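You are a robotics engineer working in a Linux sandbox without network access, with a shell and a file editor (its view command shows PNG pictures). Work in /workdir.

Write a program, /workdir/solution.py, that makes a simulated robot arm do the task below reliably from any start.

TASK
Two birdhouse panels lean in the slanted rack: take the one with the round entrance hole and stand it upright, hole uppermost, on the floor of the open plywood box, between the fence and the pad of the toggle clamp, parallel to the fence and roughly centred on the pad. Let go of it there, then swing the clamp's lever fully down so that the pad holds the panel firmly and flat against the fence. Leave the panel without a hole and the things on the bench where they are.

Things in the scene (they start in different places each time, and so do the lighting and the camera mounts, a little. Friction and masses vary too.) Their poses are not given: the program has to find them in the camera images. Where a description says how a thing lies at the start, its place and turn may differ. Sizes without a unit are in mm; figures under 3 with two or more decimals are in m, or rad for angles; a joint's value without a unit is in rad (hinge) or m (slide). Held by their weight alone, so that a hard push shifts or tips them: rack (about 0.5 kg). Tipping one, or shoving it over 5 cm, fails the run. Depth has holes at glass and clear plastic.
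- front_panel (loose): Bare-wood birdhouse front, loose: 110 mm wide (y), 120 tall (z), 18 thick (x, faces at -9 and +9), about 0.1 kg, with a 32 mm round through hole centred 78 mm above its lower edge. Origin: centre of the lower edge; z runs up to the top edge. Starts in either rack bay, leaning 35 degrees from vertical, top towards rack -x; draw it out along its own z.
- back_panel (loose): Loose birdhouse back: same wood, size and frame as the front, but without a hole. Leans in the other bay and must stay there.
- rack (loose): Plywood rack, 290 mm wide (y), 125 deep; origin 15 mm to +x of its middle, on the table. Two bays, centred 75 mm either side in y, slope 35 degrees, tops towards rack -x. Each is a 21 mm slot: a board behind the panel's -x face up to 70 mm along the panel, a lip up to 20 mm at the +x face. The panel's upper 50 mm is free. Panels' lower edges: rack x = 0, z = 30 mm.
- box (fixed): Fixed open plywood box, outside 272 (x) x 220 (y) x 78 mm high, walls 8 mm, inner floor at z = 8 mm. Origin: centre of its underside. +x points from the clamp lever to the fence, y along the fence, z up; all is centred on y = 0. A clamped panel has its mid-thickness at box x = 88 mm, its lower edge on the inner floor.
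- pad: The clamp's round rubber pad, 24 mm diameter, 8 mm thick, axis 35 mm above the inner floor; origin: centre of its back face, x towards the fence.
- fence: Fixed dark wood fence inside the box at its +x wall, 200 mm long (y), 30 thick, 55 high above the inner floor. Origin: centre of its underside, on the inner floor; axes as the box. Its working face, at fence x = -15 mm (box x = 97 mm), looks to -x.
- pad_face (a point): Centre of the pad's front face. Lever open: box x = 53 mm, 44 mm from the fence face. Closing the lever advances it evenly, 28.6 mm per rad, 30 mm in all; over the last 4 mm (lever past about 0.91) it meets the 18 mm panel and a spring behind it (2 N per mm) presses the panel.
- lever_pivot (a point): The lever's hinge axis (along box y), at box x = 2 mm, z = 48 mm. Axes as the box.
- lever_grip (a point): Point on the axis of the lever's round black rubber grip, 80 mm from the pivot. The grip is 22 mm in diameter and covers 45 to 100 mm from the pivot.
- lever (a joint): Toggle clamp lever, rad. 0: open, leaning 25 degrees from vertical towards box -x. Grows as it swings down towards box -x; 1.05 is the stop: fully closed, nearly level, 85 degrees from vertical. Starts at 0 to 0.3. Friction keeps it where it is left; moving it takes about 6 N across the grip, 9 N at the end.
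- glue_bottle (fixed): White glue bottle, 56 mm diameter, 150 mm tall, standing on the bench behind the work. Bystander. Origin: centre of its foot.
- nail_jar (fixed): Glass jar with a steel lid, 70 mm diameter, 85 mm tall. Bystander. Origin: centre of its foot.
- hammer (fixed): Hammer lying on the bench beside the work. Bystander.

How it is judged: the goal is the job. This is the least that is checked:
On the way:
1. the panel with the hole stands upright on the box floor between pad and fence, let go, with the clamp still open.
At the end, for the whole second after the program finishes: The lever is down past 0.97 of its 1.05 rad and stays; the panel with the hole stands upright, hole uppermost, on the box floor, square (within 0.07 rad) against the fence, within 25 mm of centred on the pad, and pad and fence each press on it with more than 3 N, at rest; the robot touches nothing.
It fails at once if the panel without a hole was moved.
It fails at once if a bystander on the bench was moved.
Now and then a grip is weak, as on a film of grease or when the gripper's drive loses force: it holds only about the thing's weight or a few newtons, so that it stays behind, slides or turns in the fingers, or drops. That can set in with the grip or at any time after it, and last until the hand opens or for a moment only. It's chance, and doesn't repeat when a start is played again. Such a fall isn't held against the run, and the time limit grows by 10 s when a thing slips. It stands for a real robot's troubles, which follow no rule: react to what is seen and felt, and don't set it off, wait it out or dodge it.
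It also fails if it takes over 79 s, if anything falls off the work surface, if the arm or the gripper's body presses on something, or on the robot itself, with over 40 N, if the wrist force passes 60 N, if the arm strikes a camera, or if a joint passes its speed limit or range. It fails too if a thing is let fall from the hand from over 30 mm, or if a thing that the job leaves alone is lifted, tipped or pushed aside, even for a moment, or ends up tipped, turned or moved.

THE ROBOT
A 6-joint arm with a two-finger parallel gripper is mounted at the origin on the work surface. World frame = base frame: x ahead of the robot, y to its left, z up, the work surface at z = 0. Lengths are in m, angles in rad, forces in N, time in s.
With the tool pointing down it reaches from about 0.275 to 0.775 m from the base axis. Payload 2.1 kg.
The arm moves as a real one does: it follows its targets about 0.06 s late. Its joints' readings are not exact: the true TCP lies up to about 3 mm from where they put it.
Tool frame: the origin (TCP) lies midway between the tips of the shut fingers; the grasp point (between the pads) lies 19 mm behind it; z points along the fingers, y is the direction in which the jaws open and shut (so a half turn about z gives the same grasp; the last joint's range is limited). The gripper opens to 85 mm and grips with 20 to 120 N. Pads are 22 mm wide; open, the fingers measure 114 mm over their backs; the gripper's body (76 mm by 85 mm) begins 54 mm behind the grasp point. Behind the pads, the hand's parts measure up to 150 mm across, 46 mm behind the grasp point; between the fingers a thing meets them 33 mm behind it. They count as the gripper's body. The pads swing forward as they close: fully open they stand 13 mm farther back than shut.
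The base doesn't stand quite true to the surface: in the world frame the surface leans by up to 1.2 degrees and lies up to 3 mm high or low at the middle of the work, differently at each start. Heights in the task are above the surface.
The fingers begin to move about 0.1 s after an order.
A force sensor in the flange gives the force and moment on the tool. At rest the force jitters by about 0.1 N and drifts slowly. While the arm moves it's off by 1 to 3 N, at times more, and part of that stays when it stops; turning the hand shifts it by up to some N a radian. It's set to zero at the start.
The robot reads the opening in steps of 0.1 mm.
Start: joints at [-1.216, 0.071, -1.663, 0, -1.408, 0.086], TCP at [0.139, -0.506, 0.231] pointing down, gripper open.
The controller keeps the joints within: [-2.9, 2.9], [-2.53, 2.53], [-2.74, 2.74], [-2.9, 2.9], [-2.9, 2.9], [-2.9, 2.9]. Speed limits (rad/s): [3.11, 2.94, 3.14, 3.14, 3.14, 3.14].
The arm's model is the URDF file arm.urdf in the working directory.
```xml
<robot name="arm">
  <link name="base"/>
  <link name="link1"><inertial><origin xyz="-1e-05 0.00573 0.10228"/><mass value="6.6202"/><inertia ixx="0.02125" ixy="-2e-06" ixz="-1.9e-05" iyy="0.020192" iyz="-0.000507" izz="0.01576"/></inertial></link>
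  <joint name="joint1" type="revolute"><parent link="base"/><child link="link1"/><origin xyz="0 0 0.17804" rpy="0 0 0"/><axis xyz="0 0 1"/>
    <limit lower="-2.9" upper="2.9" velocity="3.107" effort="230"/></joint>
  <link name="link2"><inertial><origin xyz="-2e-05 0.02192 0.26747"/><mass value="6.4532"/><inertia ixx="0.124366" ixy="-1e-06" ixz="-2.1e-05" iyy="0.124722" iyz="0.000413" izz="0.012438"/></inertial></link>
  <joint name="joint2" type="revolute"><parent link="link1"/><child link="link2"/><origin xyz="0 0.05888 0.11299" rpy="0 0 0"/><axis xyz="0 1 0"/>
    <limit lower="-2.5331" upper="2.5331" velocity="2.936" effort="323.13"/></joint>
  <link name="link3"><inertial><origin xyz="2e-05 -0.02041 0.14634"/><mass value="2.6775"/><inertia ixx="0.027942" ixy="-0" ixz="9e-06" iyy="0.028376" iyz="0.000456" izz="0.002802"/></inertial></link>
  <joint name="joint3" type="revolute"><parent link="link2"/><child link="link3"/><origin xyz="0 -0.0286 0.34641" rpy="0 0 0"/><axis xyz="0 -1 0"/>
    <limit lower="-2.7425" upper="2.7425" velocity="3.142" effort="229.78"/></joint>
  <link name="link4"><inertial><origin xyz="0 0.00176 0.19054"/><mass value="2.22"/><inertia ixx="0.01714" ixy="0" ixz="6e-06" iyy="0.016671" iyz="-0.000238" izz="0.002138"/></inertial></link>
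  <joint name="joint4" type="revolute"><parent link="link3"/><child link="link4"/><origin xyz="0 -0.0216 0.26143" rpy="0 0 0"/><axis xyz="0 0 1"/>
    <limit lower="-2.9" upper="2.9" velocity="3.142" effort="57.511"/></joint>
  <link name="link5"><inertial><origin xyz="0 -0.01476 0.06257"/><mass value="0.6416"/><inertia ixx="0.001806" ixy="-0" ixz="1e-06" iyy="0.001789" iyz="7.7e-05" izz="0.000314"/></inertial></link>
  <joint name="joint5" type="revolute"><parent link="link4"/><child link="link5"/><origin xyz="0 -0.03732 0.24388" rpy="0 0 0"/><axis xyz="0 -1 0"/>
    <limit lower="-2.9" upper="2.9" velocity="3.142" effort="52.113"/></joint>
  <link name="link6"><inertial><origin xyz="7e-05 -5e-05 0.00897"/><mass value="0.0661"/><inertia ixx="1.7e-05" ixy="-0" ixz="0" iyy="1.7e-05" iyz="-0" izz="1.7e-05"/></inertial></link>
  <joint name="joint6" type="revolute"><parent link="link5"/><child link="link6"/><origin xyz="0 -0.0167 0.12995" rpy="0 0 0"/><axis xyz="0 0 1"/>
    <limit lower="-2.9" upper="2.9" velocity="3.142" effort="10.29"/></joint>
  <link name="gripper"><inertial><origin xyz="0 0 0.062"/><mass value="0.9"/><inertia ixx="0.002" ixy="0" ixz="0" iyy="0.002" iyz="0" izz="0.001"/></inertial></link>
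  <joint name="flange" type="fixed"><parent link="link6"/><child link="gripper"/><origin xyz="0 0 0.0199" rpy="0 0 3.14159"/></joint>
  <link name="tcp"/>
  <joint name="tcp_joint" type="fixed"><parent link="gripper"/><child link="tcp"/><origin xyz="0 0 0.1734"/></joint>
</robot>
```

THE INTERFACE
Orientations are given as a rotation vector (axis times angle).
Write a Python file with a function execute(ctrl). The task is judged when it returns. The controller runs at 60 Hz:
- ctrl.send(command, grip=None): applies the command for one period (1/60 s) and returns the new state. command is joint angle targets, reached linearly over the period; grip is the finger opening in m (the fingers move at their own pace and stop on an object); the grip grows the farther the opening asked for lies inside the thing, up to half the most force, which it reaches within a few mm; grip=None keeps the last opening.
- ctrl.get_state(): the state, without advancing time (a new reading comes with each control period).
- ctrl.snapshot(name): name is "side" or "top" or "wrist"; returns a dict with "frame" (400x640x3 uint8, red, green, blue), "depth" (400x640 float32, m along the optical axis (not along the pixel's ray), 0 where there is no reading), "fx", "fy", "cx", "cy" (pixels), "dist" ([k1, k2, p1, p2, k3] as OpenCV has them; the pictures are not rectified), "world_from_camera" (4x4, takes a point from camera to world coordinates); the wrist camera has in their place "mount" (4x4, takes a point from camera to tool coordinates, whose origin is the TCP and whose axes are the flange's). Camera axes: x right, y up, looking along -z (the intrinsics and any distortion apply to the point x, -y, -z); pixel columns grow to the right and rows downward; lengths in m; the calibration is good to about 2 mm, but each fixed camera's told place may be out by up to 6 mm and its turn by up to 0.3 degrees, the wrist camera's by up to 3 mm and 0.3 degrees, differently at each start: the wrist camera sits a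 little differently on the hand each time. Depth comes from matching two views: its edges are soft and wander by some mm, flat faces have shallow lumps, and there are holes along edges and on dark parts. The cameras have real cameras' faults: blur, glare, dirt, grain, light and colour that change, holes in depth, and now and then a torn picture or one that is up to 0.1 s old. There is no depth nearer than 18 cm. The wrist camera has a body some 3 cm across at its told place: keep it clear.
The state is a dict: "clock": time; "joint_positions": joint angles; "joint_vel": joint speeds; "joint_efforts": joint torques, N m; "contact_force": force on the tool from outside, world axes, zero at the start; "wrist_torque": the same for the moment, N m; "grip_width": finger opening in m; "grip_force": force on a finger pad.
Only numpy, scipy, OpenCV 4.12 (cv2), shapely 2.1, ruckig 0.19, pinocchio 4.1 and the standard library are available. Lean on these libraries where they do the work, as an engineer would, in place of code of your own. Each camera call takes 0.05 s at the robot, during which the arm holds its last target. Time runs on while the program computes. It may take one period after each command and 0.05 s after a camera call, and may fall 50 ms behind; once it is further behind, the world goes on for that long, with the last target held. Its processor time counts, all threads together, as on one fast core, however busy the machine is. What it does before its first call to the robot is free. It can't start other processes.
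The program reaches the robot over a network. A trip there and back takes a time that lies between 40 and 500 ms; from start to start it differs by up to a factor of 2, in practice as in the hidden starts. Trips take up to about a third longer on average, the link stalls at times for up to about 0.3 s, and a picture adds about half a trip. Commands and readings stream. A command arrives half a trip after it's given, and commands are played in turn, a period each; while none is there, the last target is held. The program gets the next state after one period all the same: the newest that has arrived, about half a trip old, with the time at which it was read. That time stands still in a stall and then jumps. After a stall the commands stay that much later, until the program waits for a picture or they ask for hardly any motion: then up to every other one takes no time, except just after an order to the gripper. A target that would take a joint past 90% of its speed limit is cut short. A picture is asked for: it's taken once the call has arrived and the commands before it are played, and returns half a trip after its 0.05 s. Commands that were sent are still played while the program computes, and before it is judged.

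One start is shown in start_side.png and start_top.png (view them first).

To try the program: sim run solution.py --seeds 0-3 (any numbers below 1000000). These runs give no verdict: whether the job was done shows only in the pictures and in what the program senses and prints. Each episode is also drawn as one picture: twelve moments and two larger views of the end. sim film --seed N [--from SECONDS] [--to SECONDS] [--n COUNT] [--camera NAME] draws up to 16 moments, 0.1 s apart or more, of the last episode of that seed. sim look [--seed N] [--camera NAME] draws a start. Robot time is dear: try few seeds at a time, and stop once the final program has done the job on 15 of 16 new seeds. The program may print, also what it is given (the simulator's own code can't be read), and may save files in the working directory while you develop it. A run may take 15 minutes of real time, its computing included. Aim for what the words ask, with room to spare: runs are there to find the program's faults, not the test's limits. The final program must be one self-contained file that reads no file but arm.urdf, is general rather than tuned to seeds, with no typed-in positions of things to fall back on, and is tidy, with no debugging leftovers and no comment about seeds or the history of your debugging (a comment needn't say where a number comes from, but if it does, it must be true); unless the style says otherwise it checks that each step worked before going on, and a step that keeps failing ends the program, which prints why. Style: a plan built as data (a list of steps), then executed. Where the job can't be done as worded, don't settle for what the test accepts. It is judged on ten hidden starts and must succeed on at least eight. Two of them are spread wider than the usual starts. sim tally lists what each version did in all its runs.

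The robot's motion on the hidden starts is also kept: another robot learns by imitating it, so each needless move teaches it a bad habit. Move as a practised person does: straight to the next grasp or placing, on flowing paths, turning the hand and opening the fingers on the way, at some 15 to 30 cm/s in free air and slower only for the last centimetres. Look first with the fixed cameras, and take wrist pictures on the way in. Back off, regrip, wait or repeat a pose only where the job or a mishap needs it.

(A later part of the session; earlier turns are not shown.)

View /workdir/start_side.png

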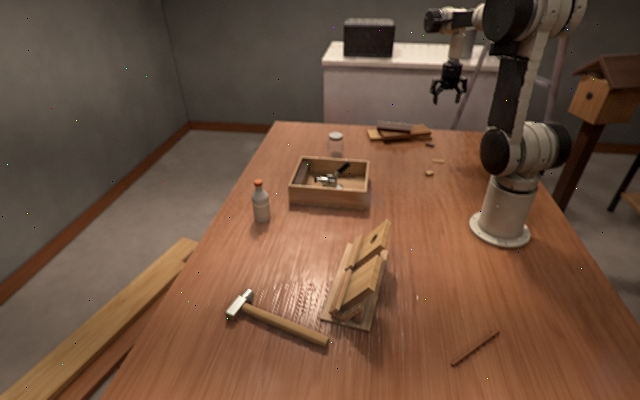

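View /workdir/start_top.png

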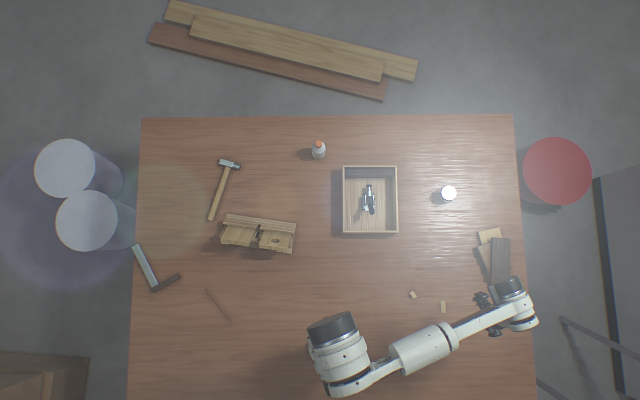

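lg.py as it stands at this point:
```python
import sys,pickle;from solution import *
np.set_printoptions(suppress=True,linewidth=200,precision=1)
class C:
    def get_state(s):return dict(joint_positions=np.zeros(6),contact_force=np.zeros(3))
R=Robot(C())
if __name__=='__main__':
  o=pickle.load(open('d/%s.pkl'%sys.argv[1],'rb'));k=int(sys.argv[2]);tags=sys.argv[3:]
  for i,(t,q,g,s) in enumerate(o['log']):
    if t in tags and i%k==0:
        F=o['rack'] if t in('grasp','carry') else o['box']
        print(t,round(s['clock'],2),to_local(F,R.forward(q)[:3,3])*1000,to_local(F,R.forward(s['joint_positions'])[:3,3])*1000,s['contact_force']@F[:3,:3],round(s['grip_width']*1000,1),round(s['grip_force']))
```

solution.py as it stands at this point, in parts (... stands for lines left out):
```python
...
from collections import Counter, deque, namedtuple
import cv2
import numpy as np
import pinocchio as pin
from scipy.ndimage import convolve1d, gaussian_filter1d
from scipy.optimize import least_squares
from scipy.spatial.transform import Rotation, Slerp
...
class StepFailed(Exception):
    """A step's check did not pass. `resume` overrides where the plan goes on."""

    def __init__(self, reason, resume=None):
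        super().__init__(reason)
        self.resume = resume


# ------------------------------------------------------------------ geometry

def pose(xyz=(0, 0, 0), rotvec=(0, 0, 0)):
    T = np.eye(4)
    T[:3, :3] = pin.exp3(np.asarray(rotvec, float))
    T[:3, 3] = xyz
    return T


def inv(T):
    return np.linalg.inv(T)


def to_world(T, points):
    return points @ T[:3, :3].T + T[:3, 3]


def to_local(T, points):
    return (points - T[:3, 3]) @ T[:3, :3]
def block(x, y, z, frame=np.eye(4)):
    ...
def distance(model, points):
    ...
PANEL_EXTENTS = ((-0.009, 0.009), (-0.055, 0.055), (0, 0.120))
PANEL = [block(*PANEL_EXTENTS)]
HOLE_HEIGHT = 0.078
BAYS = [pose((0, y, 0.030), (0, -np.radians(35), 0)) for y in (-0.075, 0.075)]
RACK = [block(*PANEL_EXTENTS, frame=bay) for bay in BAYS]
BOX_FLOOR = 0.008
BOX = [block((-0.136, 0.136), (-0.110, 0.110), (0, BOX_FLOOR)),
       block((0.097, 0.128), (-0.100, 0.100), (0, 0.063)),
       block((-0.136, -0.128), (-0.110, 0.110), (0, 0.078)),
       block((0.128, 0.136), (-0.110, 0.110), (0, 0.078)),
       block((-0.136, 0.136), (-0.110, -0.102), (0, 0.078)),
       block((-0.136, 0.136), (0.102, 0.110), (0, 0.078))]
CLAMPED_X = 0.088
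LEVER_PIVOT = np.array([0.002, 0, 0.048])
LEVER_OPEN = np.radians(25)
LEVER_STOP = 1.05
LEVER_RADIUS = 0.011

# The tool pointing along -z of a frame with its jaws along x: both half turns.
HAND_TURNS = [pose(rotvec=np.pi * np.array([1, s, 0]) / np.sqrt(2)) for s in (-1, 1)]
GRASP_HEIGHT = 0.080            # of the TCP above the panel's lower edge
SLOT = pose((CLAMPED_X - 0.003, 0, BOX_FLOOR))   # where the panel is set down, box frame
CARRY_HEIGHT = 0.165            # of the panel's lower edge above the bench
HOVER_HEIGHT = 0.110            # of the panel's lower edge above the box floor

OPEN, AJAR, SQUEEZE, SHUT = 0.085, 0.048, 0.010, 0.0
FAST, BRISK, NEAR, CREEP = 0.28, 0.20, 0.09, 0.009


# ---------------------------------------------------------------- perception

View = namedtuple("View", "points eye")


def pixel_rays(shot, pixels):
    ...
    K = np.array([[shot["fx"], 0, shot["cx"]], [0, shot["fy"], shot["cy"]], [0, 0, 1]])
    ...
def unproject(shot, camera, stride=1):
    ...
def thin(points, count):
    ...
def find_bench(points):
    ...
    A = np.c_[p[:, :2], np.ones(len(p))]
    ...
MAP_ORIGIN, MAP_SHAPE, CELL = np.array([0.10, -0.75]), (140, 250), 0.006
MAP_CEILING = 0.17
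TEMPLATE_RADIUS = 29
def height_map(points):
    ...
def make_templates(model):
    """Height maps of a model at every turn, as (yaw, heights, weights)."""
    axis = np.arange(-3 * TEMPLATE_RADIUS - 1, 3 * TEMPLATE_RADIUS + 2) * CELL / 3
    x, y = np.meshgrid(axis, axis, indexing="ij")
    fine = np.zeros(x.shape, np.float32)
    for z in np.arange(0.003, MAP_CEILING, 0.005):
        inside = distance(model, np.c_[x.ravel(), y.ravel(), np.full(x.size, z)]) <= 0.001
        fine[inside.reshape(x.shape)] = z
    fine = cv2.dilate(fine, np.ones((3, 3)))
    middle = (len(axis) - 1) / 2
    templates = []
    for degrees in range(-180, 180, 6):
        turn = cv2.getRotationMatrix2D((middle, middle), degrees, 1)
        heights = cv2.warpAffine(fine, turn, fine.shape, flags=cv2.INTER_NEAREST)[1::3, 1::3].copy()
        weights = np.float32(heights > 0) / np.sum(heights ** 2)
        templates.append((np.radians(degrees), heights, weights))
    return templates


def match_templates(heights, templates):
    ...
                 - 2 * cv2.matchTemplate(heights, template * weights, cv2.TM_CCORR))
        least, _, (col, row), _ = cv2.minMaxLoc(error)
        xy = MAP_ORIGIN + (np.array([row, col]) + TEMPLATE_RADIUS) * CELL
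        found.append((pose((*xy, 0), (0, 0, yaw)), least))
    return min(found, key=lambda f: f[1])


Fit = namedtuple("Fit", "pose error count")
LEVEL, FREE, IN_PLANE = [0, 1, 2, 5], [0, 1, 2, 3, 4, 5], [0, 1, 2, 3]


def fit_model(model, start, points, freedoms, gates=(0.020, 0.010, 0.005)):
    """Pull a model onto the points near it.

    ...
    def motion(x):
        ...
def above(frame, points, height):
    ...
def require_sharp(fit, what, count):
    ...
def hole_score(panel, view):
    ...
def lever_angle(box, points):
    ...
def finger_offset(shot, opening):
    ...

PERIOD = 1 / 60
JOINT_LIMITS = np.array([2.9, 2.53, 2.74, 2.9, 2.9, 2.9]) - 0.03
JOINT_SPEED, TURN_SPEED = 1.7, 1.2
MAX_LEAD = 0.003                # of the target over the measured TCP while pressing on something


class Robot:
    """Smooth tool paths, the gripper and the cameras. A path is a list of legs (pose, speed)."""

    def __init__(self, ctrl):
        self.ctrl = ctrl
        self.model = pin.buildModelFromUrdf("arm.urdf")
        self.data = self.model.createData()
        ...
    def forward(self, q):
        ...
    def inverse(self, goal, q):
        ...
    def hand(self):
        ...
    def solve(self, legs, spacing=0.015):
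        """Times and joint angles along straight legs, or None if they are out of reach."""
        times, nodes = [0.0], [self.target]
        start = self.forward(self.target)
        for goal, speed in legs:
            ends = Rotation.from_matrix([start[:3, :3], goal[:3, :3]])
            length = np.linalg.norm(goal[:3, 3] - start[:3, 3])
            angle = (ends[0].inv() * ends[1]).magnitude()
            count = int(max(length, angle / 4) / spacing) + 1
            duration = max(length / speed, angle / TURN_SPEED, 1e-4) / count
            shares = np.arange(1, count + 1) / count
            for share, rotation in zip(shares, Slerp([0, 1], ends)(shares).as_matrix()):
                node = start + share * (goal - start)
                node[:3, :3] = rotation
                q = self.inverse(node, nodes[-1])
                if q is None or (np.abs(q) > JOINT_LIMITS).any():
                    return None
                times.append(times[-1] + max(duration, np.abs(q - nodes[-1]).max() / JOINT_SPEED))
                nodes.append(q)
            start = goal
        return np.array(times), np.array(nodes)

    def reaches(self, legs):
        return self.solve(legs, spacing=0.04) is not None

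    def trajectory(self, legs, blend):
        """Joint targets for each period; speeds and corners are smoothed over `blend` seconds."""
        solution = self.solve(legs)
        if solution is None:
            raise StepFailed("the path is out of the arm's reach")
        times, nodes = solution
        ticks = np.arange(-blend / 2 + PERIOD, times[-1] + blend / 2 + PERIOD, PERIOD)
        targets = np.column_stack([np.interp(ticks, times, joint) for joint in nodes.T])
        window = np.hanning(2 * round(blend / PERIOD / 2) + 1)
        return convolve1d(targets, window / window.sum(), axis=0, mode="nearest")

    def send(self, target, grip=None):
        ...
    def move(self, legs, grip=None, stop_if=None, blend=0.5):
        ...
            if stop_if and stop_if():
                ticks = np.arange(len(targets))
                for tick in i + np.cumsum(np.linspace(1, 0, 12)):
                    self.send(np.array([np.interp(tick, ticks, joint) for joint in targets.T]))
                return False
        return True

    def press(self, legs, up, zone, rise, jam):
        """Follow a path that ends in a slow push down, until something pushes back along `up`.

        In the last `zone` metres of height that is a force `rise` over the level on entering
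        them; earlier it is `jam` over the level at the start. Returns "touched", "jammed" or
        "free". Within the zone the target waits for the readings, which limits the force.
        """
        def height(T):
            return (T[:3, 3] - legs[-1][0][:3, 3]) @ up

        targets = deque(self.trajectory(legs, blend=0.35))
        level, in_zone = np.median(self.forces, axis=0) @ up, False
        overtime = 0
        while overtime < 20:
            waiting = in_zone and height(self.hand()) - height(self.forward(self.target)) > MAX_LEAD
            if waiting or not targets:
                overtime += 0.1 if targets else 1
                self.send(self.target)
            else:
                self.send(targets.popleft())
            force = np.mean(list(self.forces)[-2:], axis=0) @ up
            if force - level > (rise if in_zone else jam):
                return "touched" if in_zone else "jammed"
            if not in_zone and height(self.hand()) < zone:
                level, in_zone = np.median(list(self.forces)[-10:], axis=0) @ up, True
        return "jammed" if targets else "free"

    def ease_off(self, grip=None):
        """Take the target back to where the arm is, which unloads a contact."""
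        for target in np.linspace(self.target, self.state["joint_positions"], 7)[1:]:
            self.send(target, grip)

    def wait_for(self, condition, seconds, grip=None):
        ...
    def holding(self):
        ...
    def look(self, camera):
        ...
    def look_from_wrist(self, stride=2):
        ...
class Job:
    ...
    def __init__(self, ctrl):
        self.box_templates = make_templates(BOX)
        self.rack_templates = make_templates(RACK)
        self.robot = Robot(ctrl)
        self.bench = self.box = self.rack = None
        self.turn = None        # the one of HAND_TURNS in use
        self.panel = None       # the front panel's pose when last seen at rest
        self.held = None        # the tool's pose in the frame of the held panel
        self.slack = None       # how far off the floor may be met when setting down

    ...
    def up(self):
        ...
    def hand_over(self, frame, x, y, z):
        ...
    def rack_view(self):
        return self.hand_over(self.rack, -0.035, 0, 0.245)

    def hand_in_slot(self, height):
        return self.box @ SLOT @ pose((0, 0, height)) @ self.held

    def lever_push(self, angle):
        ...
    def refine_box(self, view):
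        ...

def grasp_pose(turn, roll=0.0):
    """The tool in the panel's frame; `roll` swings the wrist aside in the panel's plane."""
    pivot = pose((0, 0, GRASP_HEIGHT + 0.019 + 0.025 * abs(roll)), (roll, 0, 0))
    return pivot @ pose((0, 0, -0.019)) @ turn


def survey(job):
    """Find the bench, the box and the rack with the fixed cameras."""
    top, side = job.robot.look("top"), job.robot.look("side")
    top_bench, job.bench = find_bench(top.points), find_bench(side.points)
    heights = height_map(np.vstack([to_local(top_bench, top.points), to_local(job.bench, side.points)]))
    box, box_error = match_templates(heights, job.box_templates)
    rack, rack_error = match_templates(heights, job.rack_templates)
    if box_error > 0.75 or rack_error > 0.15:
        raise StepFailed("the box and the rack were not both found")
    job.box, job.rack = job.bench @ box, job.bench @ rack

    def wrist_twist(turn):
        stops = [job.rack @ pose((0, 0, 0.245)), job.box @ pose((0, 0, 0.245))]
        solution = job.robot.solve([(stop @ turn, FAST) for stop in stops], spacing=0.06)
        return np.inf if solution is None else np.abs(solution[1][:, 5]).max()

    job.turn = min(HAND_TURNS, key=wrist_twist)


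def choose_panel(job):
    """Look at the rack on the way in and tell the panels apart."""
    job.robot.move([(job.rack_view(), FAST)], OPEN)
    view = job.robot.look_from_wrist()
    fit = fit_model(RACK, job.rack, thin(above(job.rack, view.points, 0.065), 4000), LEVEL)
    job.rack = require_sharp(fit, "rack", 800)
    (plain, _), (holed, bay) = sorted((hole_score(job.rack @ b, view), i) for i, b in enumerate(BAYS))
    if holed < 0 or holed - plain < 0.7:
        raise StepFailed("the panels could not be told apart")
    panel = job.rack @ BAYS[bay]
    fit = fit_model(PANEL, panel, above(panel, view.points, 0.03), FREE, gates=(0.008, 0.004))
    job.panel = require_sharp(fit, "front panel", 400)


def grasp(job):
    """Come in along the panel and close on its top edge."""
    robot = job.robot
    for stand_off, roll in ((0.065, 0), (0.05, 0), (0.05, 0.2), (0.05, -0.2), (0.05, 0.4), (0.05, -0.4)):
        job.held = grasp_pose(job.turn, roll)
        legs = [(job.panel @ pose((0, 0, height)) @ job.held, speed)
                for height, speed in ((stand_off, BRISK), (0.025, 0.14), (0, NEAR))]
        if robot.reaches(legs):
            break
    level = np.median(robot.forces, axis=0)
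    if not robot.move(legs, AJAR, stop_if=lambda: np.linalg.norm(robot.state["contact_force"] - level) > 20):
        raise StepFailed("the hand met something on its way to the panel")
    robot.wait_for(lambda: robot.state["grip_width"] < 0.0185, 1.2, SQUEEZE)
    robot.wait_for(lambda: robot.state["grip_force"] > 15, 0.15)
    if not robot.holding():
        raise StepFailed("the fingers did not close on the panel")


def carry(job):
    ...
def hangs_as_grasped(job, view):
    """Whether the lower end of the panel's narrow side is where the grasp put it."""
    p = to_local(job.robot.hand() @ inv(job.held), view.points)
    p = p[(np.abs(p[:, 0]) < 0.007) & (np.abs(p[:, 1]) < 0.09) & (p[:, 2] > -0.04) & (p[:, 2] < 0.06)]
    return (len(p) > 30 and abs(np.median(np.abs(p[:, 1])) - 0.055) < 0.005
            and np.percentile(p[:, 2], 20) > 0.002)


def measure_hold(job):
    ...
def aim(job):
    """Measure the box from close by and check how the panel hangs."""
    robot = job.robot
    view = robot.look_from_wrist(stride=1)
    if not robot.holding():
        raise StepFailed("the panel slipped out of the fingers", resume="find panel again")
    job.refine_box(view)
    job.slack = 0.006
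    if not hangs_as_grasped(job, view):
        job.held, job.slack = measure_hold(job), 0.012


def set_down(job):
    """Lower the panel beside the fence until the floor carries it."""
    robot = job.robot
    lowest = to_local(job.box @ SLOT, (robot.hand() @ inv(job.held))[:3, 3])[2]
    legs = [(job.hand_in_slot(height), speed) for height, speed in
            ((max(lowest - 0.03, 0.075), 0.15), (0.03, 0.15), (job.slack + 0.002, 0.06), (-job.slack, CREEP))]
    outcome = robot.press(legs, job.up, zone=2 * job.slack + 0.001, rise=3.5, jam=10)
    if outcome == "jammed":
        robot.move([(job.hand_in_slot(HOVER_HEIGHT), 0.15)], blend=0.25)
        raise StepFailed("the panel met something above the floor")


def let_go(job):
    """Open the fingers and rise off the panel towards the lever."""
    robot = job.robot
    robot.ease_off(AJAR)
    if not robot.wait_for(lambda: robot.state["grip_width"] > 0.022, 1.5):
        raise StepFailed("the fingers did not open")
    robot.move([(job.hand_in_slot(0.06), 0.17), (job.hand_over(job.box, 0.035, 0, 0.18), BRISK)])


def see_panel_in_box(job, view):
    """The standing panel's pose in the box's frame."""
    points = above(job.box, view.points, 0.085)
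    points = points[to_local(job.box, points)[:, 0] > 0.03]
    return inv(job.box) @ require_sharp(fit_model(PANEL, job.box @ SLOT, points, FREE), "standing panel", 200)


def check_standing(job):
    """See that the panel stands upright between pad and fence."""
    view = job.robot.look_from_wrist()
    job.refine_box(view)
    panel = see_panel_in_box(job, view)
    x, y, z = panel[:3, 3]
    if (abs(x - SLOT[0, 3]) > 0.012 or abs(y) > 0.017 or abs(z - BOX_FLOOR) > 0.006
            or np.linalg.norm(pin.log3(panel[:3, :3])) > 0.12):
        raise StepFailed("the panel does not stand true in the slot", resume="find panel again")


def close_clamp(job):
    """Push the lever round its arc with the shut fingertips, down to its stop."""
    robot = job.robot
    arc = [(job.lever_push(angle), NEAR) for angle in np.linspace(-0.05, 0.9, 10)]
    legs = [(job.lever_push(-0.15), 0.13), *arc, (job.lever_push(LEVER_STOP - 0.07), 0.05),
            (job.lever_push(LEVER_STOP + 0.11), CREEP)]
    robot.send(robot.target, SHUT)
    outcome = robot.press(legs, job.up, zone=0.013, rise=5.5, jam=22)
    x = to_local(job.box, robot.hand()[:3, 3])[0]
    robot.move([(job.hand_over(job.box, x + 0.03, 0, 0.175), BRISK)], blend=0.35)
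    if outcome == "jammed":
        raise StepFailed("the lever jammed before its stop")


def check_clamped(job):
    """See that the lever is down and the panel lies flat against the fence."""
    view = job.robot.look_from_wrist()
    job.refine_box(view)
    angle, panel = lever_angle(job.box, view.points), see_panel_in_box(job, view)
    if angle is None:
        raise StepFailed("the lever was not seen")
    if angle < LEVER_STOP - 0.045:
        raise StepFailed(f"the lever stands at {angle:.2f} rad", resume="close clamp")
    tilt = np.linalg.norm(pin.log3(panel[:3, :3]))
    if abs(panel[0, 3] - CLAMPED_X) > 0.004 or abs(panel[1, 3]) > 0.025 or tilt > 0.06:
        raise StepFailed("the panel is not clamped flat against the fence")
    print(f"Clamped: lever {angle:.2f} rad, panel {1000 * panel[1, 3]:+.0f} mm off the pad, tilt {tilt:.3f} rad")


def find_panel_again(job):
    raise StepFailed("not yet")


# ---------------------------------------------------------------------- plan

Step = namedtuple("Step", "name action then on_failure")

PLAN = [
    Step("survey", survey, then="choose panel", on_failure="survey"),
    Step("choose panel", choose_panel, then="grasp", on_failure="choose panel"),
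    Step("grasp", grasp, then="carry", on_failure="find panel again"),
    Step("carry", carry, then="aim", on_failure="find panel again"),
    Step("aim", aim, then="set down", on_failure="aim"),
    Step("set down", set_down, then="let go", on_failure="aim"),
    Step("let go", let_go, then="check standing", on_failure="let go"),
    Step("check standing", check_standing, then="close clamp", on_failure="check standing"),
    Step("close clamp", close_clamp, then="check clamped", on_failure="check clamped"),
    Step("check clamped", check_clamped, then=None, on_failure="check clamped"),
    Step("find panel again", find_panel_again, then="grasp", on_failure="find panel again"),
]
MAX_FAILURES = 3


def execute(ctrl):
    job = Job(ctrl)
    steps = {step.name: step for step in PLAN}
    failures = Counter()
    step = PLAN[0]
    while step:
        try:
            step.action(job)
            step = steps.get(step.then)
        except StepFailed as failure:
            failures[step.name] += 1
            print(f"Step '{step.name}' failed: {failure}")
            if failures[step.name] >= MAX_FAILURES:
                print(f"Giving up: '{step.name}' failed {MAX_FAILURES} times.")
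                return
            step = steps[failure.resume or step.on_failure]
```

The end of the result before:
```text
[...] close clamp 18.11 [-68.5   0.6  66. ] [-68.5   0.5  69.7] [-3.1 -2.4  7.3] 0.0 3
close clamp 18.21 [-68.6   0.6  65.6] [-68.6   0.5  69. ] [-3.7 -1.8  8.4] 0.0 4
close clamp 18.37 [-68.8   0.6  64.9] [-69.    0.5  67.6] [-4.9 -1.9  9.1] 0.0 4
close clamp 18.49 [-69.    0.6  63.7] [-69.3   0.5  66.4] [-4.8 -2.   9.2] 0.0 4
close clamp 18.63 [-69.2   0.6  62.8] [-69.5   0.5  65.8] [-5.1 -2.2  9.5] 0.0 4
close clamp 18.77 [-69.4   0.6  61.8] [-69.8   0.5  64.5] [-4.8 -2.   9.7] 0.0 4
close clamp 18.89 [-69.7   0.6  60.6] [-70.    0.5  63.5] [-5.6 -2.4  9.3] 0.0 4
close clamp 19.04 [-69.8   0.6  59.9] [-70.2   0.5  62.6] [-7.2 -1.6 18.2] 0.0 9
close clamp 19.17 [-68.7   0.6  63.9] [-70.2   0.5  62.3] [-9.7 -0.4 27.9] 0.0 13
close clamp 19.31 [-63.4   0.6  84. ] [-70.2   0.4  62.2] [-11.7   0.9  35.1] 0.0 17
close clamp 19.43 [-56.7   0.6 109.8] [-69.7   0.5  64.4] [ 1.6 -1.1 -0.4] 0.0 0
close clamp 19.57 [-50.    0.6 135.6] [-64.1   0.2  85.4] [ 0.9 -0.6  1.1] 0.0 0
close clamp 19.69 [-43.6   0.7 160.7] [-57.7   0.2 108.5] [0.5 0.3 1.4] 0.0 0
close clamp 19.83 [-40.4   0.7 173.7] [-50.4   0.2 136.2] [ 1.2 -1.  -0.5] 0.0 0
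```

```bash
cd /workdir; cat > t2.py <<'E'
from lg import *
import glob
for f in sorted(glob.glob('d/r*.pkl')):
    o=pickle.load(open(f,'rb'))
    for t,n,s,st in o['shots']:
        if t=='aim' and n=='wrist':
            p=unproject(s,o['held']@np.array(s['mount'])).points
            p=p[(np.abs(p[:, 0]) < 0.007) & (np.abs(p[:, 1]) < 0.09) & (p[:, 2] > -0.04) & (p[:, 2] < 0.06)]
            print(f,len(p),np.median(p[:,1])*1000,np.percentile(p[:,2],[5,10,20,30,50,80,95])*1000)
    # rack shift is judged from the grasp force
    F=[s['contact_force'] for t,q,g,s in o['log'] if t=='grasp'];C=[s['contact_force'] for t,q,g,s in o['log'] if t=='carry']
    print('   dF on closing',(np.mean(C[2:10],0)-np.mean(F[-20:-12],0))@o['panel'][:3,:3])
E
python3 t2.py
```

```text
d/r13231_7337.pkl 139 55.76747905508944 [ 2.1  6.6 14.1 16.5 24.7 35.8 38.5]
   dF on closing [-0.3  0.3  2.6]
d/r13231_7338.pkl 141 55.96345277619304 [ 6.4  7.2 13.3 16.7 22.5 32.7 36.5]
   dF on closing [-0.6 -0.5  0.9]
d/r13232_7340.pkl 180 56.45429086278441 [-15.1  -0.4  10.7  16.2  25.8  36.4  39.9]
   dF on closing [-0.1 -0.1 -0.5]
d/r13233_7336.pkl 143 56.559183607068405 [ 7.  10.3 12.5 17.2 25.1 33.3 36.7]
   dF on closing [-0.6 -0.1  0.1]
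d/r13247_8302.pkl 142 55.46847890940511 [-4.2  4.6 10.6 16.6 23.8 34.  36.8]
   dF on closing [-0.4  0.2  0.2]
d/r13248_8299.pkl 144 -52.15026964748113 [-9.5 -1.8  9.2 14.7 22.3 34.1 39.3]
   dF on closing [-0.2 -0.3  1. ]
```

```bash
cd /workdir; cat > p.py <<'E'
s=open('solution.py').read()
def rep(a,b):
    global s
    assert s.count(a)==1,a
    s=s.replace(a,b)
def between(a,b,new):
    global s
    i=s.index(a);j=s.index(b,i);s=s[:i]+new+s[j:]
rep("CLAMPED_X - 0.003, 0, BOX_FLOOR))   #","CLAMPED_X - 0.004, 0, BOX_FLOOR))   #")
rep("HOVER_HEIGHT = 0.110","HOVER_HEIGHT = 0.095")
between("    def press(","    def ease_off",'''    def press(self, legs, up, zone, rise, jam, grip=None, stop_if=None):
        """Follow a path that ends in a slow push down, until something pushes back along `up`.

        In the last `zone` metres of height, a force `rise` above its level on entering them
        gives "touched". Before that, `jam` above the level at the start gives "blocked", as
        does `stop_if`. The end of the path gives "free". Within the zone the target never
        runs far ahead of the readings, which limits the force however slow the link is.
        """
        def height(T):
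            return (T[:3, 3] - legs[-1][0][:3, 3]) @ up

        targets = deque(self.trajectory(legs, blend=0.35))
        level, in_zone = np.median(self.forces, axis=0) @ up, False
        idle = 0
        while idle < (120 if targets else 20):
            ahead = in_zone and height(self.hand()) - height(self.forward(self.target)) > MAX_LEAD
            if ahead or not targets:
                idle += 1
                self.send(self.target, grip)
            else:
                idle = 0
                self.send(targets.popleft(), grip)
            if stop_if and stop_if():
                return "blocked"
            if np.mean(list(self.forces)[-2:], axis=0) @ up - level > (rise if in_zone else jam):
                return "touched" if in_zone else "blocked"
            if not in_zone and height(self.hand()) < zone:
                level, in_zone = np.median(list(self.forces)[-10:], axis=0) @ up, True
        return "blocked" if targets else "free"

''')
between("        self.bench = self.box = self.rack = None","    @property",'''        self.failures = Counter()
        self.bench = self.box = self.rack = None
        self.turn = None        # the one of HAND_TURNS in use
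        self.bay = None         # the front panel's bay
        self.panel = None       # the front panel's pose when last seen at rest
        self.opening = AJAR     # of the fingers on the way to it
        self.held = None        # the tool's pose in the frame of the held panel
        self.slack = None       # how far from where it is expected the floor may be met

''')
rep('''        return self.hand_over(self.rack, -0.035, 0, 0.245)

    def hand_in_slot(self, height):
        return self.box @ SLOT @ pose((0, 0, height)) @ self.held
''','''        """From here the wrist camera sees both panels' faces; it shifts after a poor picture."""
        return self.hand_over(self.rack, -0.035 + 0.025 * self.failures["choose panel"], 0, 0.245)

    def hand_in_slot(self, height, clearance=0.0):
        return self.box @ SLOT @ pose((-clearance, 0, height)) @ self.held
''')
rep("if holed < 0 or holed - plain < 0.7:","if holed < -0.3 or holed - plain < 0.6:")
rep('''    panel = job.rack @ BAYS[bay]
    fit = fit_model(PANEL, panel, above(panel, view.points, 0.03), FREE''','''    job.bay = job.rack @ BAYS[bay]
    fit = fit_model(PANEL, job.bay, above(job.bay, view.points, 0.03), FREE''')
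rep("robot.move(legs, AJAR, stop_if","robot.move(legs, job.opening, stop_if")
rep('''    return (len(p) > 30 and abs(np.median(np.abs(p[:, 1])) - 0.055) < 0.005
            and np.percentile(p[:, 2], 20) > 0.002)''','''    return len(p) > 30 and abs(np.median(np.abs(p[:, 1])) - 0.055) < 0.006 and np.median(p[:, 2]) > 0.019''')
rep("    if not hangs_as_grasped(job, view):",'    if job.failures["set down"] or not hangs_as_grasped(job, view):')
between("    lowest = to_local","def let_go",'''    legs = [(job.hand_in_slot(0.075, clearance=0.004), 0.15), (job.hand_in_slot(0.035, clearance=0.003), 0.15),
            (job.hand_in_slot(job.slack + 0.002), 0.07), (job.hand_in_slot(-job.slack), CREEP)]
    outcome = robot.press(legs, job.up, zone=2 * job.slack + 0.003, rise=3.5, jam=10,
                          stop_if=lambda: not robot.holding())
    if outcome == "blocked":
        robot.ease_off()
        if not robot.holding():
            raise StepFailed("the panel slipped out of the fingers", resume="find panel again")
        robot.move([(job.hand_in_slot(HOVER_HEIGHT), 0.15)], blend=0.25)
        raise StepFailed("the panel met something above the floor")


''')
between("def check_standing","def close_clamp",'''def stands_true(panel):
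    """Whether a panel, in the box's frame, stands upright in the slot and centred on the pad."""
    x, y, z = panel[:3, 3] - SLOT[:3, 3]
    return abs(x) < 0.012 and abs(y) < 0.017 and abs(z) < 0.006 and rotation_angle(panel) < 0.1


def check_standing(job):
    """See that the panel stands between pad and fence before the clamp is closed."""
    view = job.robot.look_from_wrist()
    job.refine_box(view)
    if not stands_true(see_panel_in_box(job, view)):
        raise StepFailed("the panel does not stand true in the slot")


''')
rep("def to_world(",'''def rotation_angle(T):
    return np.linalg.norm(pin.log3(T[:3, :3]))


def to_world(''')
rep("tilt = np.linalg.norm(pin.log3(panel[:3, :3]))","tilt = rotation_angle(panel)")
rep('''    robot.send(robot.target, SHUT)
    outcome = robot.press(legs, job.up, zone=0.013, rise=5.5, jam=22)''','''    outcome = robot.press(legs, job.up, zone=0.014, rise=5.5, jam=22, grip=SHUT)''')
rep('''    if outcome == "jammed":
        raise StepFailed("the lever''','''    if outcome == "blocked":
        raise StepFailed("the lever''')
between("def find_panel_again","# -------------------------------------------------------------"+"--------- plan",'''def find_panel_again(job):
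    """After a slip, look for the panel in its bay or at the fence, whichever is nearer."""
    robot = job.robot
    hand, slot = robot.forward(robot.target), job.box @ SLOT
    in_rack = np.linalg.norm(hand[:3, 3] - job.bay[:3, 3]) < np.linalg.norm(hand[:3, 3] - slot[:3, 3])
    legs = [(job.rack_view() if in_rack else job.hand_over(job.box, 0.01, 0, 0.215), BRISK)]
    below = 0.15 - to_local(job.bench, hand[:3, 3])[2]
    if below > 0:
        legs.insert(0, (hand @ pose((0, 0, -below)), 0.15))
    robot.move(legs, OPEN)
    view = robot.look_from_wrist()

    if in_rack:
        x, y, z = to_local(job.bay, view.points).T
        points = view.points[(x > -0.008) & (np.abs(y) < 0.088) & (z > 0.03)]
        starts = [job.bay @ pose((0, 0, z)) for z in (0, 0.025)]
    else:
        job.refine_box(view)
        p = to_local(job.box, view.points)
        points = view.points[(p[:, 0] > 0.015) & (p[:, 2] > 0.07) & (distance(BOX, p) > 0.006)]
        starts = [slot @ pose((0, y, 0), (0, lean, 0)) for y in (-0.03, 0.03) for lean in (0, -0.35)]
    fits = [fit_model(PANEL, start, points, FREE, gates=(0.035, 0.02, 0.01, 0.004)) for start in starts]
    fits = [fit for fit in fits if fit.count > 400 and fit.error < 0.0012 and hole_score(fit.pose, view) > 0.1]
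    if not fits:
        raise StepFailed("the panel has not landed on its lower edge in its bay or at the fence")
    job.panel = max(fits, key=lambda fit: fit.count).pose

    if not in_rack:
        panel = inv(job.box) @ job.panel
        if stands_true(panel):
            return "close clamp"
        # The hand cannot lean far towards the lever, so it opens wide and rights the panel.
        rotvec = pin.log3(panel[:3, :3])
        job.opening = OPEN if rotvec[1] < -0.22 else AJAR
        rotvec[1] = max(rotvec[1], -0.22)
        job.panel = job.box @ pose(panel[:3, 3], rotvec)
    return None


''')
s=s[:s.index("Step = namedtuple")]+'''# An action raises StepFailed if its check fails, and may return a step to skip to.
Step = namedtuple("Step", "name action then on_failure tries")

PLAN = [
    Step("survey", survey, then="choose panel", on_failure="survey", tries=3),
    Step("choose panel", choose_panel, then="grasp", on_failure="choose panel", tries=4),
    Step("grasp", grasp, then="carry", on_failure="find panel again", tries=3),
    Step("carry", carry, then="aim", on_failure="find panel again", tries=4),
    Step("aim", aim, then="set down", on_failure="aim", tries=4),
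    Step("set down", set_down, then="let go", on_failure="aim", tries=3),
    Step("let go", let_go, then="check standing", on_failure="let go", tries=2),
    Step("check standing", check_standing, then="close clamp", on_failure="find panel again", tries=3),
    Step("close clamp", close_clamp, then="check clamped", on_failure="check clamped", tries=3),
    Step("check clamped", check_clamped, then=None, on_failure="check clamped", tries=3),
    Step("find panel again", find_panel_again, then="grasp", on_failure="find panel again", tries=3),
]


def execute(ctrl):
    job = Job(ctrl)
    steps = {step.name: step for step in PLAN}
    step = PLAN[0]
    while step:
        try:
            step = steps.get(step.action(job) or step.then)
        except StepFailed as failure:
            job.failures[step.name] += 1
            print(f"Step '{step.name}' failed: {failure}.")
            if job.failures[step.name] >= step.tries:
                print(f"Giving up: '{step.name}' has failed {step.tries} times.")
                return
            step = steps[failure.resume or step.on_failure]
'''
open('solution.py','w').write(s)
E
python3 p.py; sed -i "s/; st.action(job)/; return st.action(job)/" hook.txt
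cat > t3.py <<'E'
# kinematic reach test over wide layouts, and template margins
from solution import *
import solution as S, glob,pickle
tb,tr=make_templates(BOX),make_templates(RACK)
for f in sorted(glob.glob('d/r*.pkl')):
    o=pickle.load(open(f,'rb'));ps=[unproject(s,np.array(s['world_from_camera'])).points for t,n,s,_ in o['shots'][:2]]
    H=height_map(np.vstack([to_local(find_bench(p),p) for p in ps]));out=[]
    for tp in(tb,tr):
        r=[match_templates(H,[t]) for t in tp];T,e=min(r,key=lambda x:x[1])
        out+=[e,min(x[1] for x in r if rotation_angle(inv(T)@x[0])>.5)]
    print(np.round(out,2),(inv(o['box'])@find_bench(ps[1])@match_templates(H,tb)[0])[:3,3].round(4))
S.make_templates=lambda m:None
class C:
    def __init__(s): s.q=np.array([-1.216, 0.071, -1.663, 0, -1.408, 0.086]);s.n=0;s.g=.085
    def get_state(s):return dict(joint_positions=s.q,joint_vel=np.zeros(6),contact_force=np.zeros(3),grip_width=max(s.g,.0174),grip_force=50)
    def send(s,q,g=None):
        s.q=q;s.n+=1;s.g=s.g if g is None else g;return s.get_state()
rng=np.random.default_rng(0);bad=0;rolls=0
for i in range(300):
    sg=rng.choice([-1,1]);j=Job(C());j.bench=np.eye(4)
    rk=(rng.uniform(.42,.69),sg*rng.uniform(.08,.32),rng.uniform(-.65,.65));bx=(rng.uniform(.38,.62),-sg*rng.uniform(.08,.36),rng.uniform(-.5,.5))
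    it=iter([(pose((*bx[:2],0),(0,0,bx[2])),0),(pose((*rk[:2],0),(0,0,rk[2])),0)])
    S.match_templates=lambda *a:next(it);S.find_bench=lambda p:np.eye(4);j.robot.look=lambda n:View(np.zeros((1,3)),0)
    try:
        st='s';survey(j);j.robot.move([(j.rack_view(),FAST)]);b=rng.integers(2);j.panel=j.rack@BAYS[b];j.slack=.006
        for f in(grasp,carry,set_down,let_go,close_clamp): st=f.__name__;f(j)
        rolls+=abs(j.held[1,2])>.01
    except StepFailed as e: bad+=1;print(st,np.round(rk,2),b,np.round(bx,2),j.robot.target.round(2))
print(bad,rolls)
E
OMP_NUM_THREADS=1 python3 t3.py
```

```text
[0.39 0.48 0.02 0.16] [-0.0009 -0.     -0.0005]
[0.4  0.51 0.04 0.21] [-0.0005  0.0009  0.0015]
[0.38 0.48 0.03 0.18] [-0.0028  0.0033 -0.0016]
[0.4  0.49 0.01 0.17] [ 0.0018  0.0082 -0.0007]
[0.46 0.49 0.04 0.2 ] [-0.0043  0.0044 -0.0025]
[0.46 0.5  0.02 0.16] [0.0007 0.0053 0.0001]
grasp [0.43 0.23 0.07] 0 [ 0.47 -0.29  0.44] [ 0.62 -0.13 -1.84 -0.   -1.44  2.13]
grasp [0.46 0.29 0.01] 1 [ 0.61 -0.33  0.45] [ 0.69  0.03 -1.68 -0.   -1.43  2.25]
close_clamp [ 0.68 -0.1   0.34] 1 [ 0.43  0.32 -0.49] [ 0.66  0.19 -1.64  0.   -1.31  2.72]
grasp [ 0.5   0.11 -0.4 ] 1 [ 0.38 -0.27  0.49] [ 0.36 -0.06 -1.77 -0.   -1.43  2.33]
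grasp [ 0.57  0.18 -0.53] 1 [ 0.43 -0.36  0.46] [ 0.42  0.22 -1.47 -0.   -1.45  2.52]
5 14
```

```bash
cd /workdir; cat > p2.py <<'E'
exec(open('p.py').read().split('rep("CLAMPED_X - 0.003')[0])
rep("    fine = cv2.dilate(fine, np.ones((3, 3)))\n","")
rep('''Fit = namedtuple("Fit"''','''def face_fence(box, points):
    """The box's outline fits both ways round; pick the way with the fence at +x."""
    def fence_points(candidate):
        p = to_local(candidate, points) - (0.105, 0, 0.063)
        return np.sum((np.abs(p) < (0.012, 0.085, 0.014)).all(axis=1))

    return max(box, box @ pose(rotvec=(0, 0, np.pi)), key=fence_points)


Fit = namedtuple("Fit"''')
between("    heights = height_map(np.vstack","def choose_panel",'''    points = np.vstack([to_local(top_bench, top.points), to_local(job.bench, side.points)])
    heights = height_map(points)
    box, box_error = match_templates(heights, job.box_templates)
    rack, rack_error = match_templates(heights, job.rack_templates)
    if box_error > 0.75 or rack_error > 0.15:
        raise StepFailed("the box and the rack were not both found")
    job.box, job.rack = job.bench @ face_fence(box, points[points[:, 2] > 0.04]), job.bench @ rack
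    job.turn = min(HAND_TURNS, key=lambda turn: strain(job, turn))


''')
rep("def survey(job):",'''def strain(job, turn):
    """How many places of work are out of reach with this hand turn, and the wrist's largest twist."""
    places = [job.rack @ bay @ pose((0, 0, 0.13)) for bay in BAYS]
    places += [job.box @ pose((x, 0, 0.1)) for x in (CLAMPED_X, -0.075)]
    solutions = [job.robot.solve([(place @ turn, FAST)], spacing=0.08) for place in places]
    twists = [abs(solution[1][-1, 5]) for solution in solutions if solution]
    return len(places) - len(twists), max(twists, default=0)


def survey(job):''')
open('solution.py','w').write(s)
E
python3 p2.py; cat >> t3.py <<'E'
E
sed -i 's/^    print(np.round(out,2)/    B=match_templates(H,tb)[0];P=np.vstack([to_local(find_bench(p),p) for p in ps]);print([np.sum((np.abs(to_local(c,P)-(.105,0,.063))<(.012,.085,.014)).all(1)) for c in(B,B@pose(rotvec=(0,0,np.pi)))],round(rotation_angle(inv(o["box"])@face_fence(B,P)),2),np.round(out,2)/' t3.py;  OMP_NUM_THREADS=1 python3 t3.py
```

```text
[np.int64(211), np.int64(0)] 3.11 [0.46 0.5  0.02 0.16] [ 0.118  -0.4418 -0.0005]
[np.int64(442), np.int64(0)] 3.13 [0.48 0.51 0.03 0.2 ] [0.234  0.01   0.0015]
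[np.int64(278), np.int64(0)] 2.82 [0.45 0.5  0.02 0.18] [ 0.0345  0.3676 -0.0016]
[np.int64(278), np.int64(0)] 2.82 [0.46 0.53 0.01 0.17] [ 0.072   0.4167 -0.0007]
[np.int64(130), np.int64(0)] 3.1 [0.47 0.57 0.02 0.19] [ 0.3786 -0.4973 -0.0025]
[np.int64(272), np.int64(0)] 2.76 [0.47 0.54 0.01 0.16] [1.527e-01 4.071e-01 1.000e-04]
grasp [ 0.42  0.25 -0.13] 1 [ 0.5  -0.14  0.43] [ 0.68 -0.11 -1.81 -0.   -1.44  2.38]
grasp [ 0.45  0.12 -0.19] 0 [ 0.38 -0.34 -0.26] [ 0.4  -0.2  -1.9  -0.   -1.45  2.16]
grasp [ 0.42  0.17 -0.22] 1 [ 0.48 -0.32 -0.06] [ 0.53 -0.22 -1.91 -0.   -1.45  2.32]
grasp [ 0.45  0.17 -0.34] 0 [ 0.38 -0.09  0.49] [ 0.51 -0.13 -1.83 -0.   -1.44  2.42]
grasp [0.43 0.23 0.07] 0 [ 0.47 -0.29  0.44] [ 0.62 -0.13 -1.84 -0.   -1.44  2.13]
grasp [0.46 0.29 0.01] 1 [ 0.61 -0.33  0.45] [ 0.69  0.03 -1.68 -0.   -1.43  2.25]
close_clamp [ 0.68 -0.1   0.34] 1 [ 0.43  0.32 -0.49] [ 0.66  0.19 -1.64  0.   -1.31  2.72]
7 11
```

```bash
cd /workdir; cat > t4.py <<'E'
from solution import *
import glob,pickle
tb=make_templates(BOX);r=[]
for f in sorted(glob.glob('d/r*.pkl'))[3:6]:
    o=pickle.load(open(f,'rb'));ps=[unproject(s,np.array(s['world_from_camera'])).points for t,n,s,_ in o['shots'][:2]]
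    L=[to_local(find_bench(p),p) for p in ps]
    r.append(np.hstack([height_map(x)[:110,40:210] for x in(L[0],L[1],np.vstack(L))]))
im=np.vstack(r);im[:59,:59]=tb[30][1]
cv2.imwrite('a.png',cv2.resize(cv2.applyColorMap(np.clip(im/.15*255,0,255).astype(np.uint8),cv2.COLORMAP_TURBO),None,fx=3,fy=3,interpolation=0))
E
python3 t4.py
```

View /workdir/a.png

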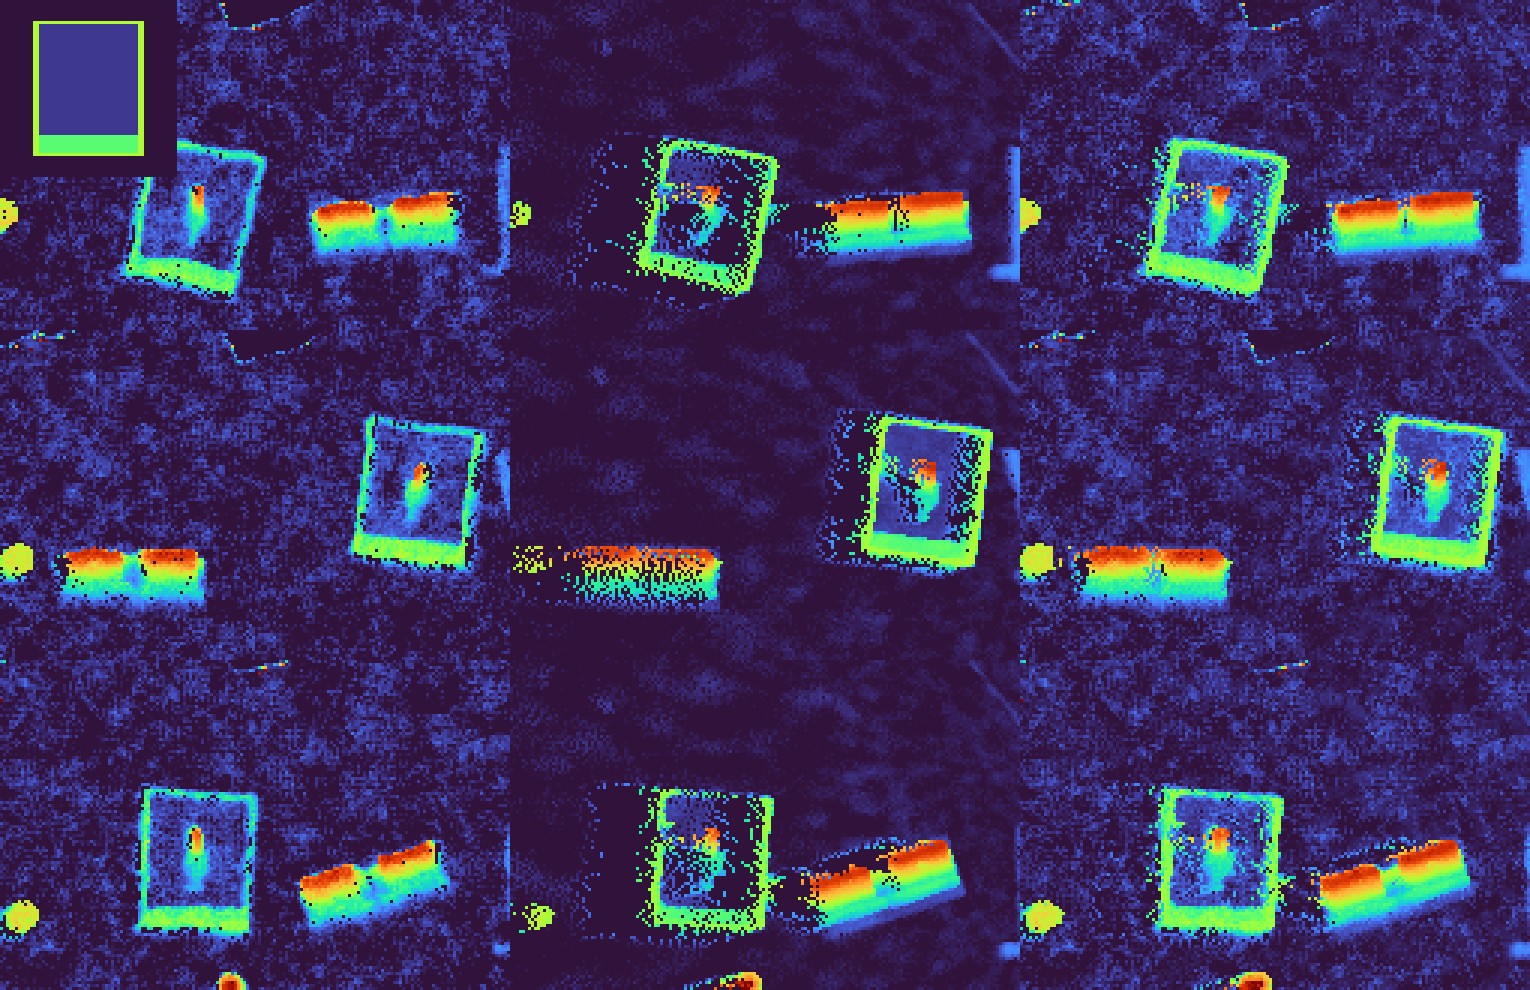

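```bash
cd /workdir; cat > p3.py <<'E'
exec(open('p.py').read().split('rep("CLAMPED_X - 0.003')[0])
rep("    middle = (len(axis) - 1) / 2\n","    fine = cv2.dilate(fine, np.ones((3, 3)))\n    middle = (len(axis) - 1) / 2\n")
rep("LEVER_RADIUS = 0.011\n",'''LEVER_RADIUS = 0.011
OPEN_CLAMP = [block((-0.020, 0.055), (-0.015, 0.015), (0, 0.055)),
              block((-0.011, 0.011), (-0.015, 0.015), (0, 0.100), pose(LEVER_PIVOT, (0, -LEVER_OPEN - 0.15, 0)))]
''')
rep("make_templates(BOX)","make_templates(BOX + OPEN_CLAMP)")
between("    heights = height_map(points)","    job.turn = min(",'''    points = points[points[:, 2] > 0.004]
    rack, rack_error = match_templates(height_map(points), job.rack_templates)
    points = points[(np.abs(to_local(rack, points)[:, :2]) > (0.09, 0.145)).any(axis=1)]
    box, box_error = match_templates(height_map(points), job.box_templates)
    if box_error > 0.45 or rack_error > 0.15:
        raise StepFailed("the box and the rack were not both found")
    job.box, job.rack = job.bench @ face_fence(box, points), job.bench @ rack
''')
rep('''or None if they are out of reach."""''','''or None where there is no solution."""''')
rep("if q is None or (np.abs(q) > JOINT_LIMITS).any():","if q is None:")
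rep('''        return self.solve(legs, spacing=0.04) is not None
''','''        return within_limits(self.solve(legs, spacing=0.03))
''')
rep('''        if solution is None:
            raise StepFailed("the path''','''        if not within_limits(solution):
            raise StepFailed("the path''')
rep("class Robot:",'''def within_limits(solution):
    return solution is not None and (np.abs(solution[1]) < JOINT_LIMITS).all()


class Robot:''')
between("def strain(","def survey",'''def wrist_twist(job, turn):
    """The last joint's largest angle at the rack and the box with this hand turn."""
    places = [job.rack @ bay @ pose((0, 0, 0.13)) for bay in BAYS]
    places += [job.box @ pose((x, 0, 0.1)) for x in (CLAMPED_X, -0.075)]
    solutions = [job.robot.solve([(place @ turn, FAST)], spacing=0.08) for place in places]
    return max((abs(solution[1][-1, 5]) for solution in solutions if solution), default=np.inf)


''')
rep("strain(job, turn))","wrist_twist(job, turn))")
open('solution.py','w').write(s)
E
python3 p3.py; python3 - <<'E'
s=open('/workdir/t3.py').read()
i=s.index('tb,tr=');j=s.index('S.make_templates=')
s=s[:i]+'''tb,tr=make_templates(BOX+OPEN_CLAMP),make_templates(RACK)
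for f in sorted(glob.glob('d/[rg]*.pkl')):
    o=pickle.load(open(f,'rb'));sh=[x[2] for x in o['shots'][:2]] if 'shots' in o else [o['top'][1],o['side'][1]]
    ps=[unproject(s,np.array(s['world_from_camera'])).points for s in sh]
    P=np.vstack([to_local(find_bench(p),p) for p in ps]);out=[]
    for tp in(tr,tb):
        H=height_map(P)
        r=[match_templates(H,[t]) for t in tp];T,e=min(r,key=lambda x:x[1])
        out+=[e,min(x[1] for x in r if rotation_angle(inv(T)@x[0])>.5)]
        if tp is tr:P=P[(np.abs(to_local(T, P)[:, :2]) > (0.09, 0.145)).any(axis=1)]
    print(np.round(out,2),T[:2,3],round(rotation_angle(face_fence(T,P)),2))
'''+s[j:]
s=s.replace("iter([(pose((*bx[:2],0),(0,0,bx[2])),0),(pose((*rk[:2],0),(0,0,rk[2])),0)])","iter([(pose((*bx[:2],0),(0,0,bx[2])),0),(pose((*rk[:2],0),(0,0,rk[2])),0)][::-1])")
open('/workdir/t3.py','w').write(s)
E
OMP_NUM_THREADS=1 python3 t3.py
```

```text
[0.02 0.16 0.21 0.44] [0.46  0.288] 0.0
[0.02 0.19 0.25 0.45] [ 0.556 -0.12 ] 0.21
[0.02 0.18 0.28 0.49] [0.424 0.216] 0.21
[0.02 0.17 0.22 0.46] [ 0.526 -0.12 ] 0.21
[0.04 0.2  0.19 0.43] [0.478 0.282] 0.1
[0.02 0.17 0.25 0.47] [ 0.574 -0.156] 0.21
[0.02 0.16 0.21 0.45] [0.46  0.288] 0.0
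[0.04 0.21 0.21 0.45] [0.484 0.282] 0.1
[0.03 0.18 0.24 0.47] [ 0.574 -0.156] 0.21
[0.01 0.17 0.22 0.46] [ 0.526 -0.12 ] 0.21
[0.04 0.2  0.23 0.47] [0.424 0.318] 0.1
[0.02 0.16 0.25 0.51] [ 0.496 -0.114] 0.1
grasp [ 0.54  0.09 -0.4 ] 1 [ 0.61 -0.13  0.35] [ 0.29  0.03 -1.68 -0.   -1.43  2.26]
grasp [ 0.47  0.31 -0.53] 0 [ 0.38 -0.17  0.49] [ 0.71  0.13 -1.57 -0.   -1.44  2.81]
grasp [ 0.42  0.25 -0.13] 1 [ 0.5  -0.14  0.43] [ 0.68 -0.11 -1.81 -0.   -1.44  2.38]
grasp [ 0.58  0.12 -0.58] 0 [ 0.58 -0.19  0.37] [ 0.32  0.19 -1.5  -0.   -1.45  2.47]
grasp [ 0.48  0.3  -0.22] 1 [ 0.52 -0.11  0.5 ] [ 0.7   0.11 -1.6  -0.   -1.44  2.49]
grasp [ 0.45  0.17 -0.34] 0 [ 0.38 -0.09  0.49] [ 0.51 -0.13 -1.83 -0.   -1.44  2.42]
grasp [0.43 0.23 0.07] 0 [ 0.47 -0.29  0.44] [ 0.62 -0.13 -1.84 -0.   -1.44  2.13]
grasp [ 0.66  0.19 -0.6 ] 1 [ 0.56 -0.3   0.47] [ 0.4   0.47 -1.16 -0.   -1.51  2.57]
grasp [ 0.63  0.32 -0.55] 0 [ 0.55 -0.33  0.39] [ 0.58  0.55 -1.06 -0.   -1.53  2.7 ]
grasp [0.46 0.29 0.01] 1 [ 0.61 -0.33  0.45] [ 0.69  0.03 -1.68 -0.   -1.43  2.25]
close_clamp [ 0.68 -0.1   0.34] 1 [ 0.43  0.32 -0.49] [ 0.66  0.19 -1.64  0.   -1.31  2.72]
grasp [ 0.5   0.11 -0.4 ] 1 [ 0.38 -0.27  0.49] [ 0.36 -0.06 -1.77 -0.   -1.43  2.33]
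grasp [ 0.67  0.22 -0.52] 0 [ 0.51 -0.25  0.31] [ 0.43  0.53 -1.09 -0.   -1.53  2.52]
grasp [ 0.47  0.31 -0.26] 1 [ 0.55 -0.27  0.42] [ 0.71  0.12 -1.58 -0.   -1.44  2.55]
grasp [ 0.57  0.18 -0.53] 1 [ 0.43 -0.36  0.46] [ 0.42  0.22 -1.47 -0.   -1.45  2.52]
15 9
```

```bash
cd /workdir; cat > p4.py <<'E'
exec(open('p.py').read().split('rep("CLAMPED_X - 0.003')[0])
rep("box_error > 0.45","box_error > 0.55")
rep('''    def reaches(self''','''    def joints_at(self, goal):
        """Joint angles for a pose, with the last joint within a half turn of zero."""
        solution = self.solve([(goal, FAST)], spacing=0.08)
        if solution is None:
            raise StepFailed("the work is out of the arm's reach")
        q = solution[1][-1]
        q[5] = (q[5] + np.pi) % (2 * np.pi) - np.pi
        return q

    def reaches(self''')
between("    solutions = [job.robot.solve([(place","def survey",'''    return max(abs(job.robot.joints_at(place @ turn)[5]) for place in places)


''')
rep('''    job.robot.move([(job.rack_view(), FAST)], OPEN)
    view = job.robot.look_from_wrist()
''','''    robot, goal = job.robot, job.rack_view()
    halfway = robot.forward((robot.target + robot.joints_at(goal)) / 2)     # fixes which way the hand turns
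    halfway[:3, 3] = (robot.forward(robot.target)[:3, 3] + goal[:3, 3]) / 2
    robot.move([(halfway, FAST), (goal, FAST)], OPEN)
    view = robot.look_from_wrist()
''')
open('solution.py','w').write(s)
E
python3 p4.py; python3 - <<'E'
s=open('/workdir/t3.py').read()
i=s.index('tb,tr=');j=s.index('S.make_templates=')
s=s[:i]+"class Done(Exception):pass\ndef stop(*a):raise Done\n"+s[j:]
s=s.replace("j.robot.move([(j.rack_view(),FAST)]);","j.robot.look_from_wrist=stop\n        try:choose_panel(j)\n        except Done:pass\n        ")
open('/workdir/t3.py','w').write(s)
E
OMP_NUM_THREADS=1 python3 t3.py
```

```text
0 5
```

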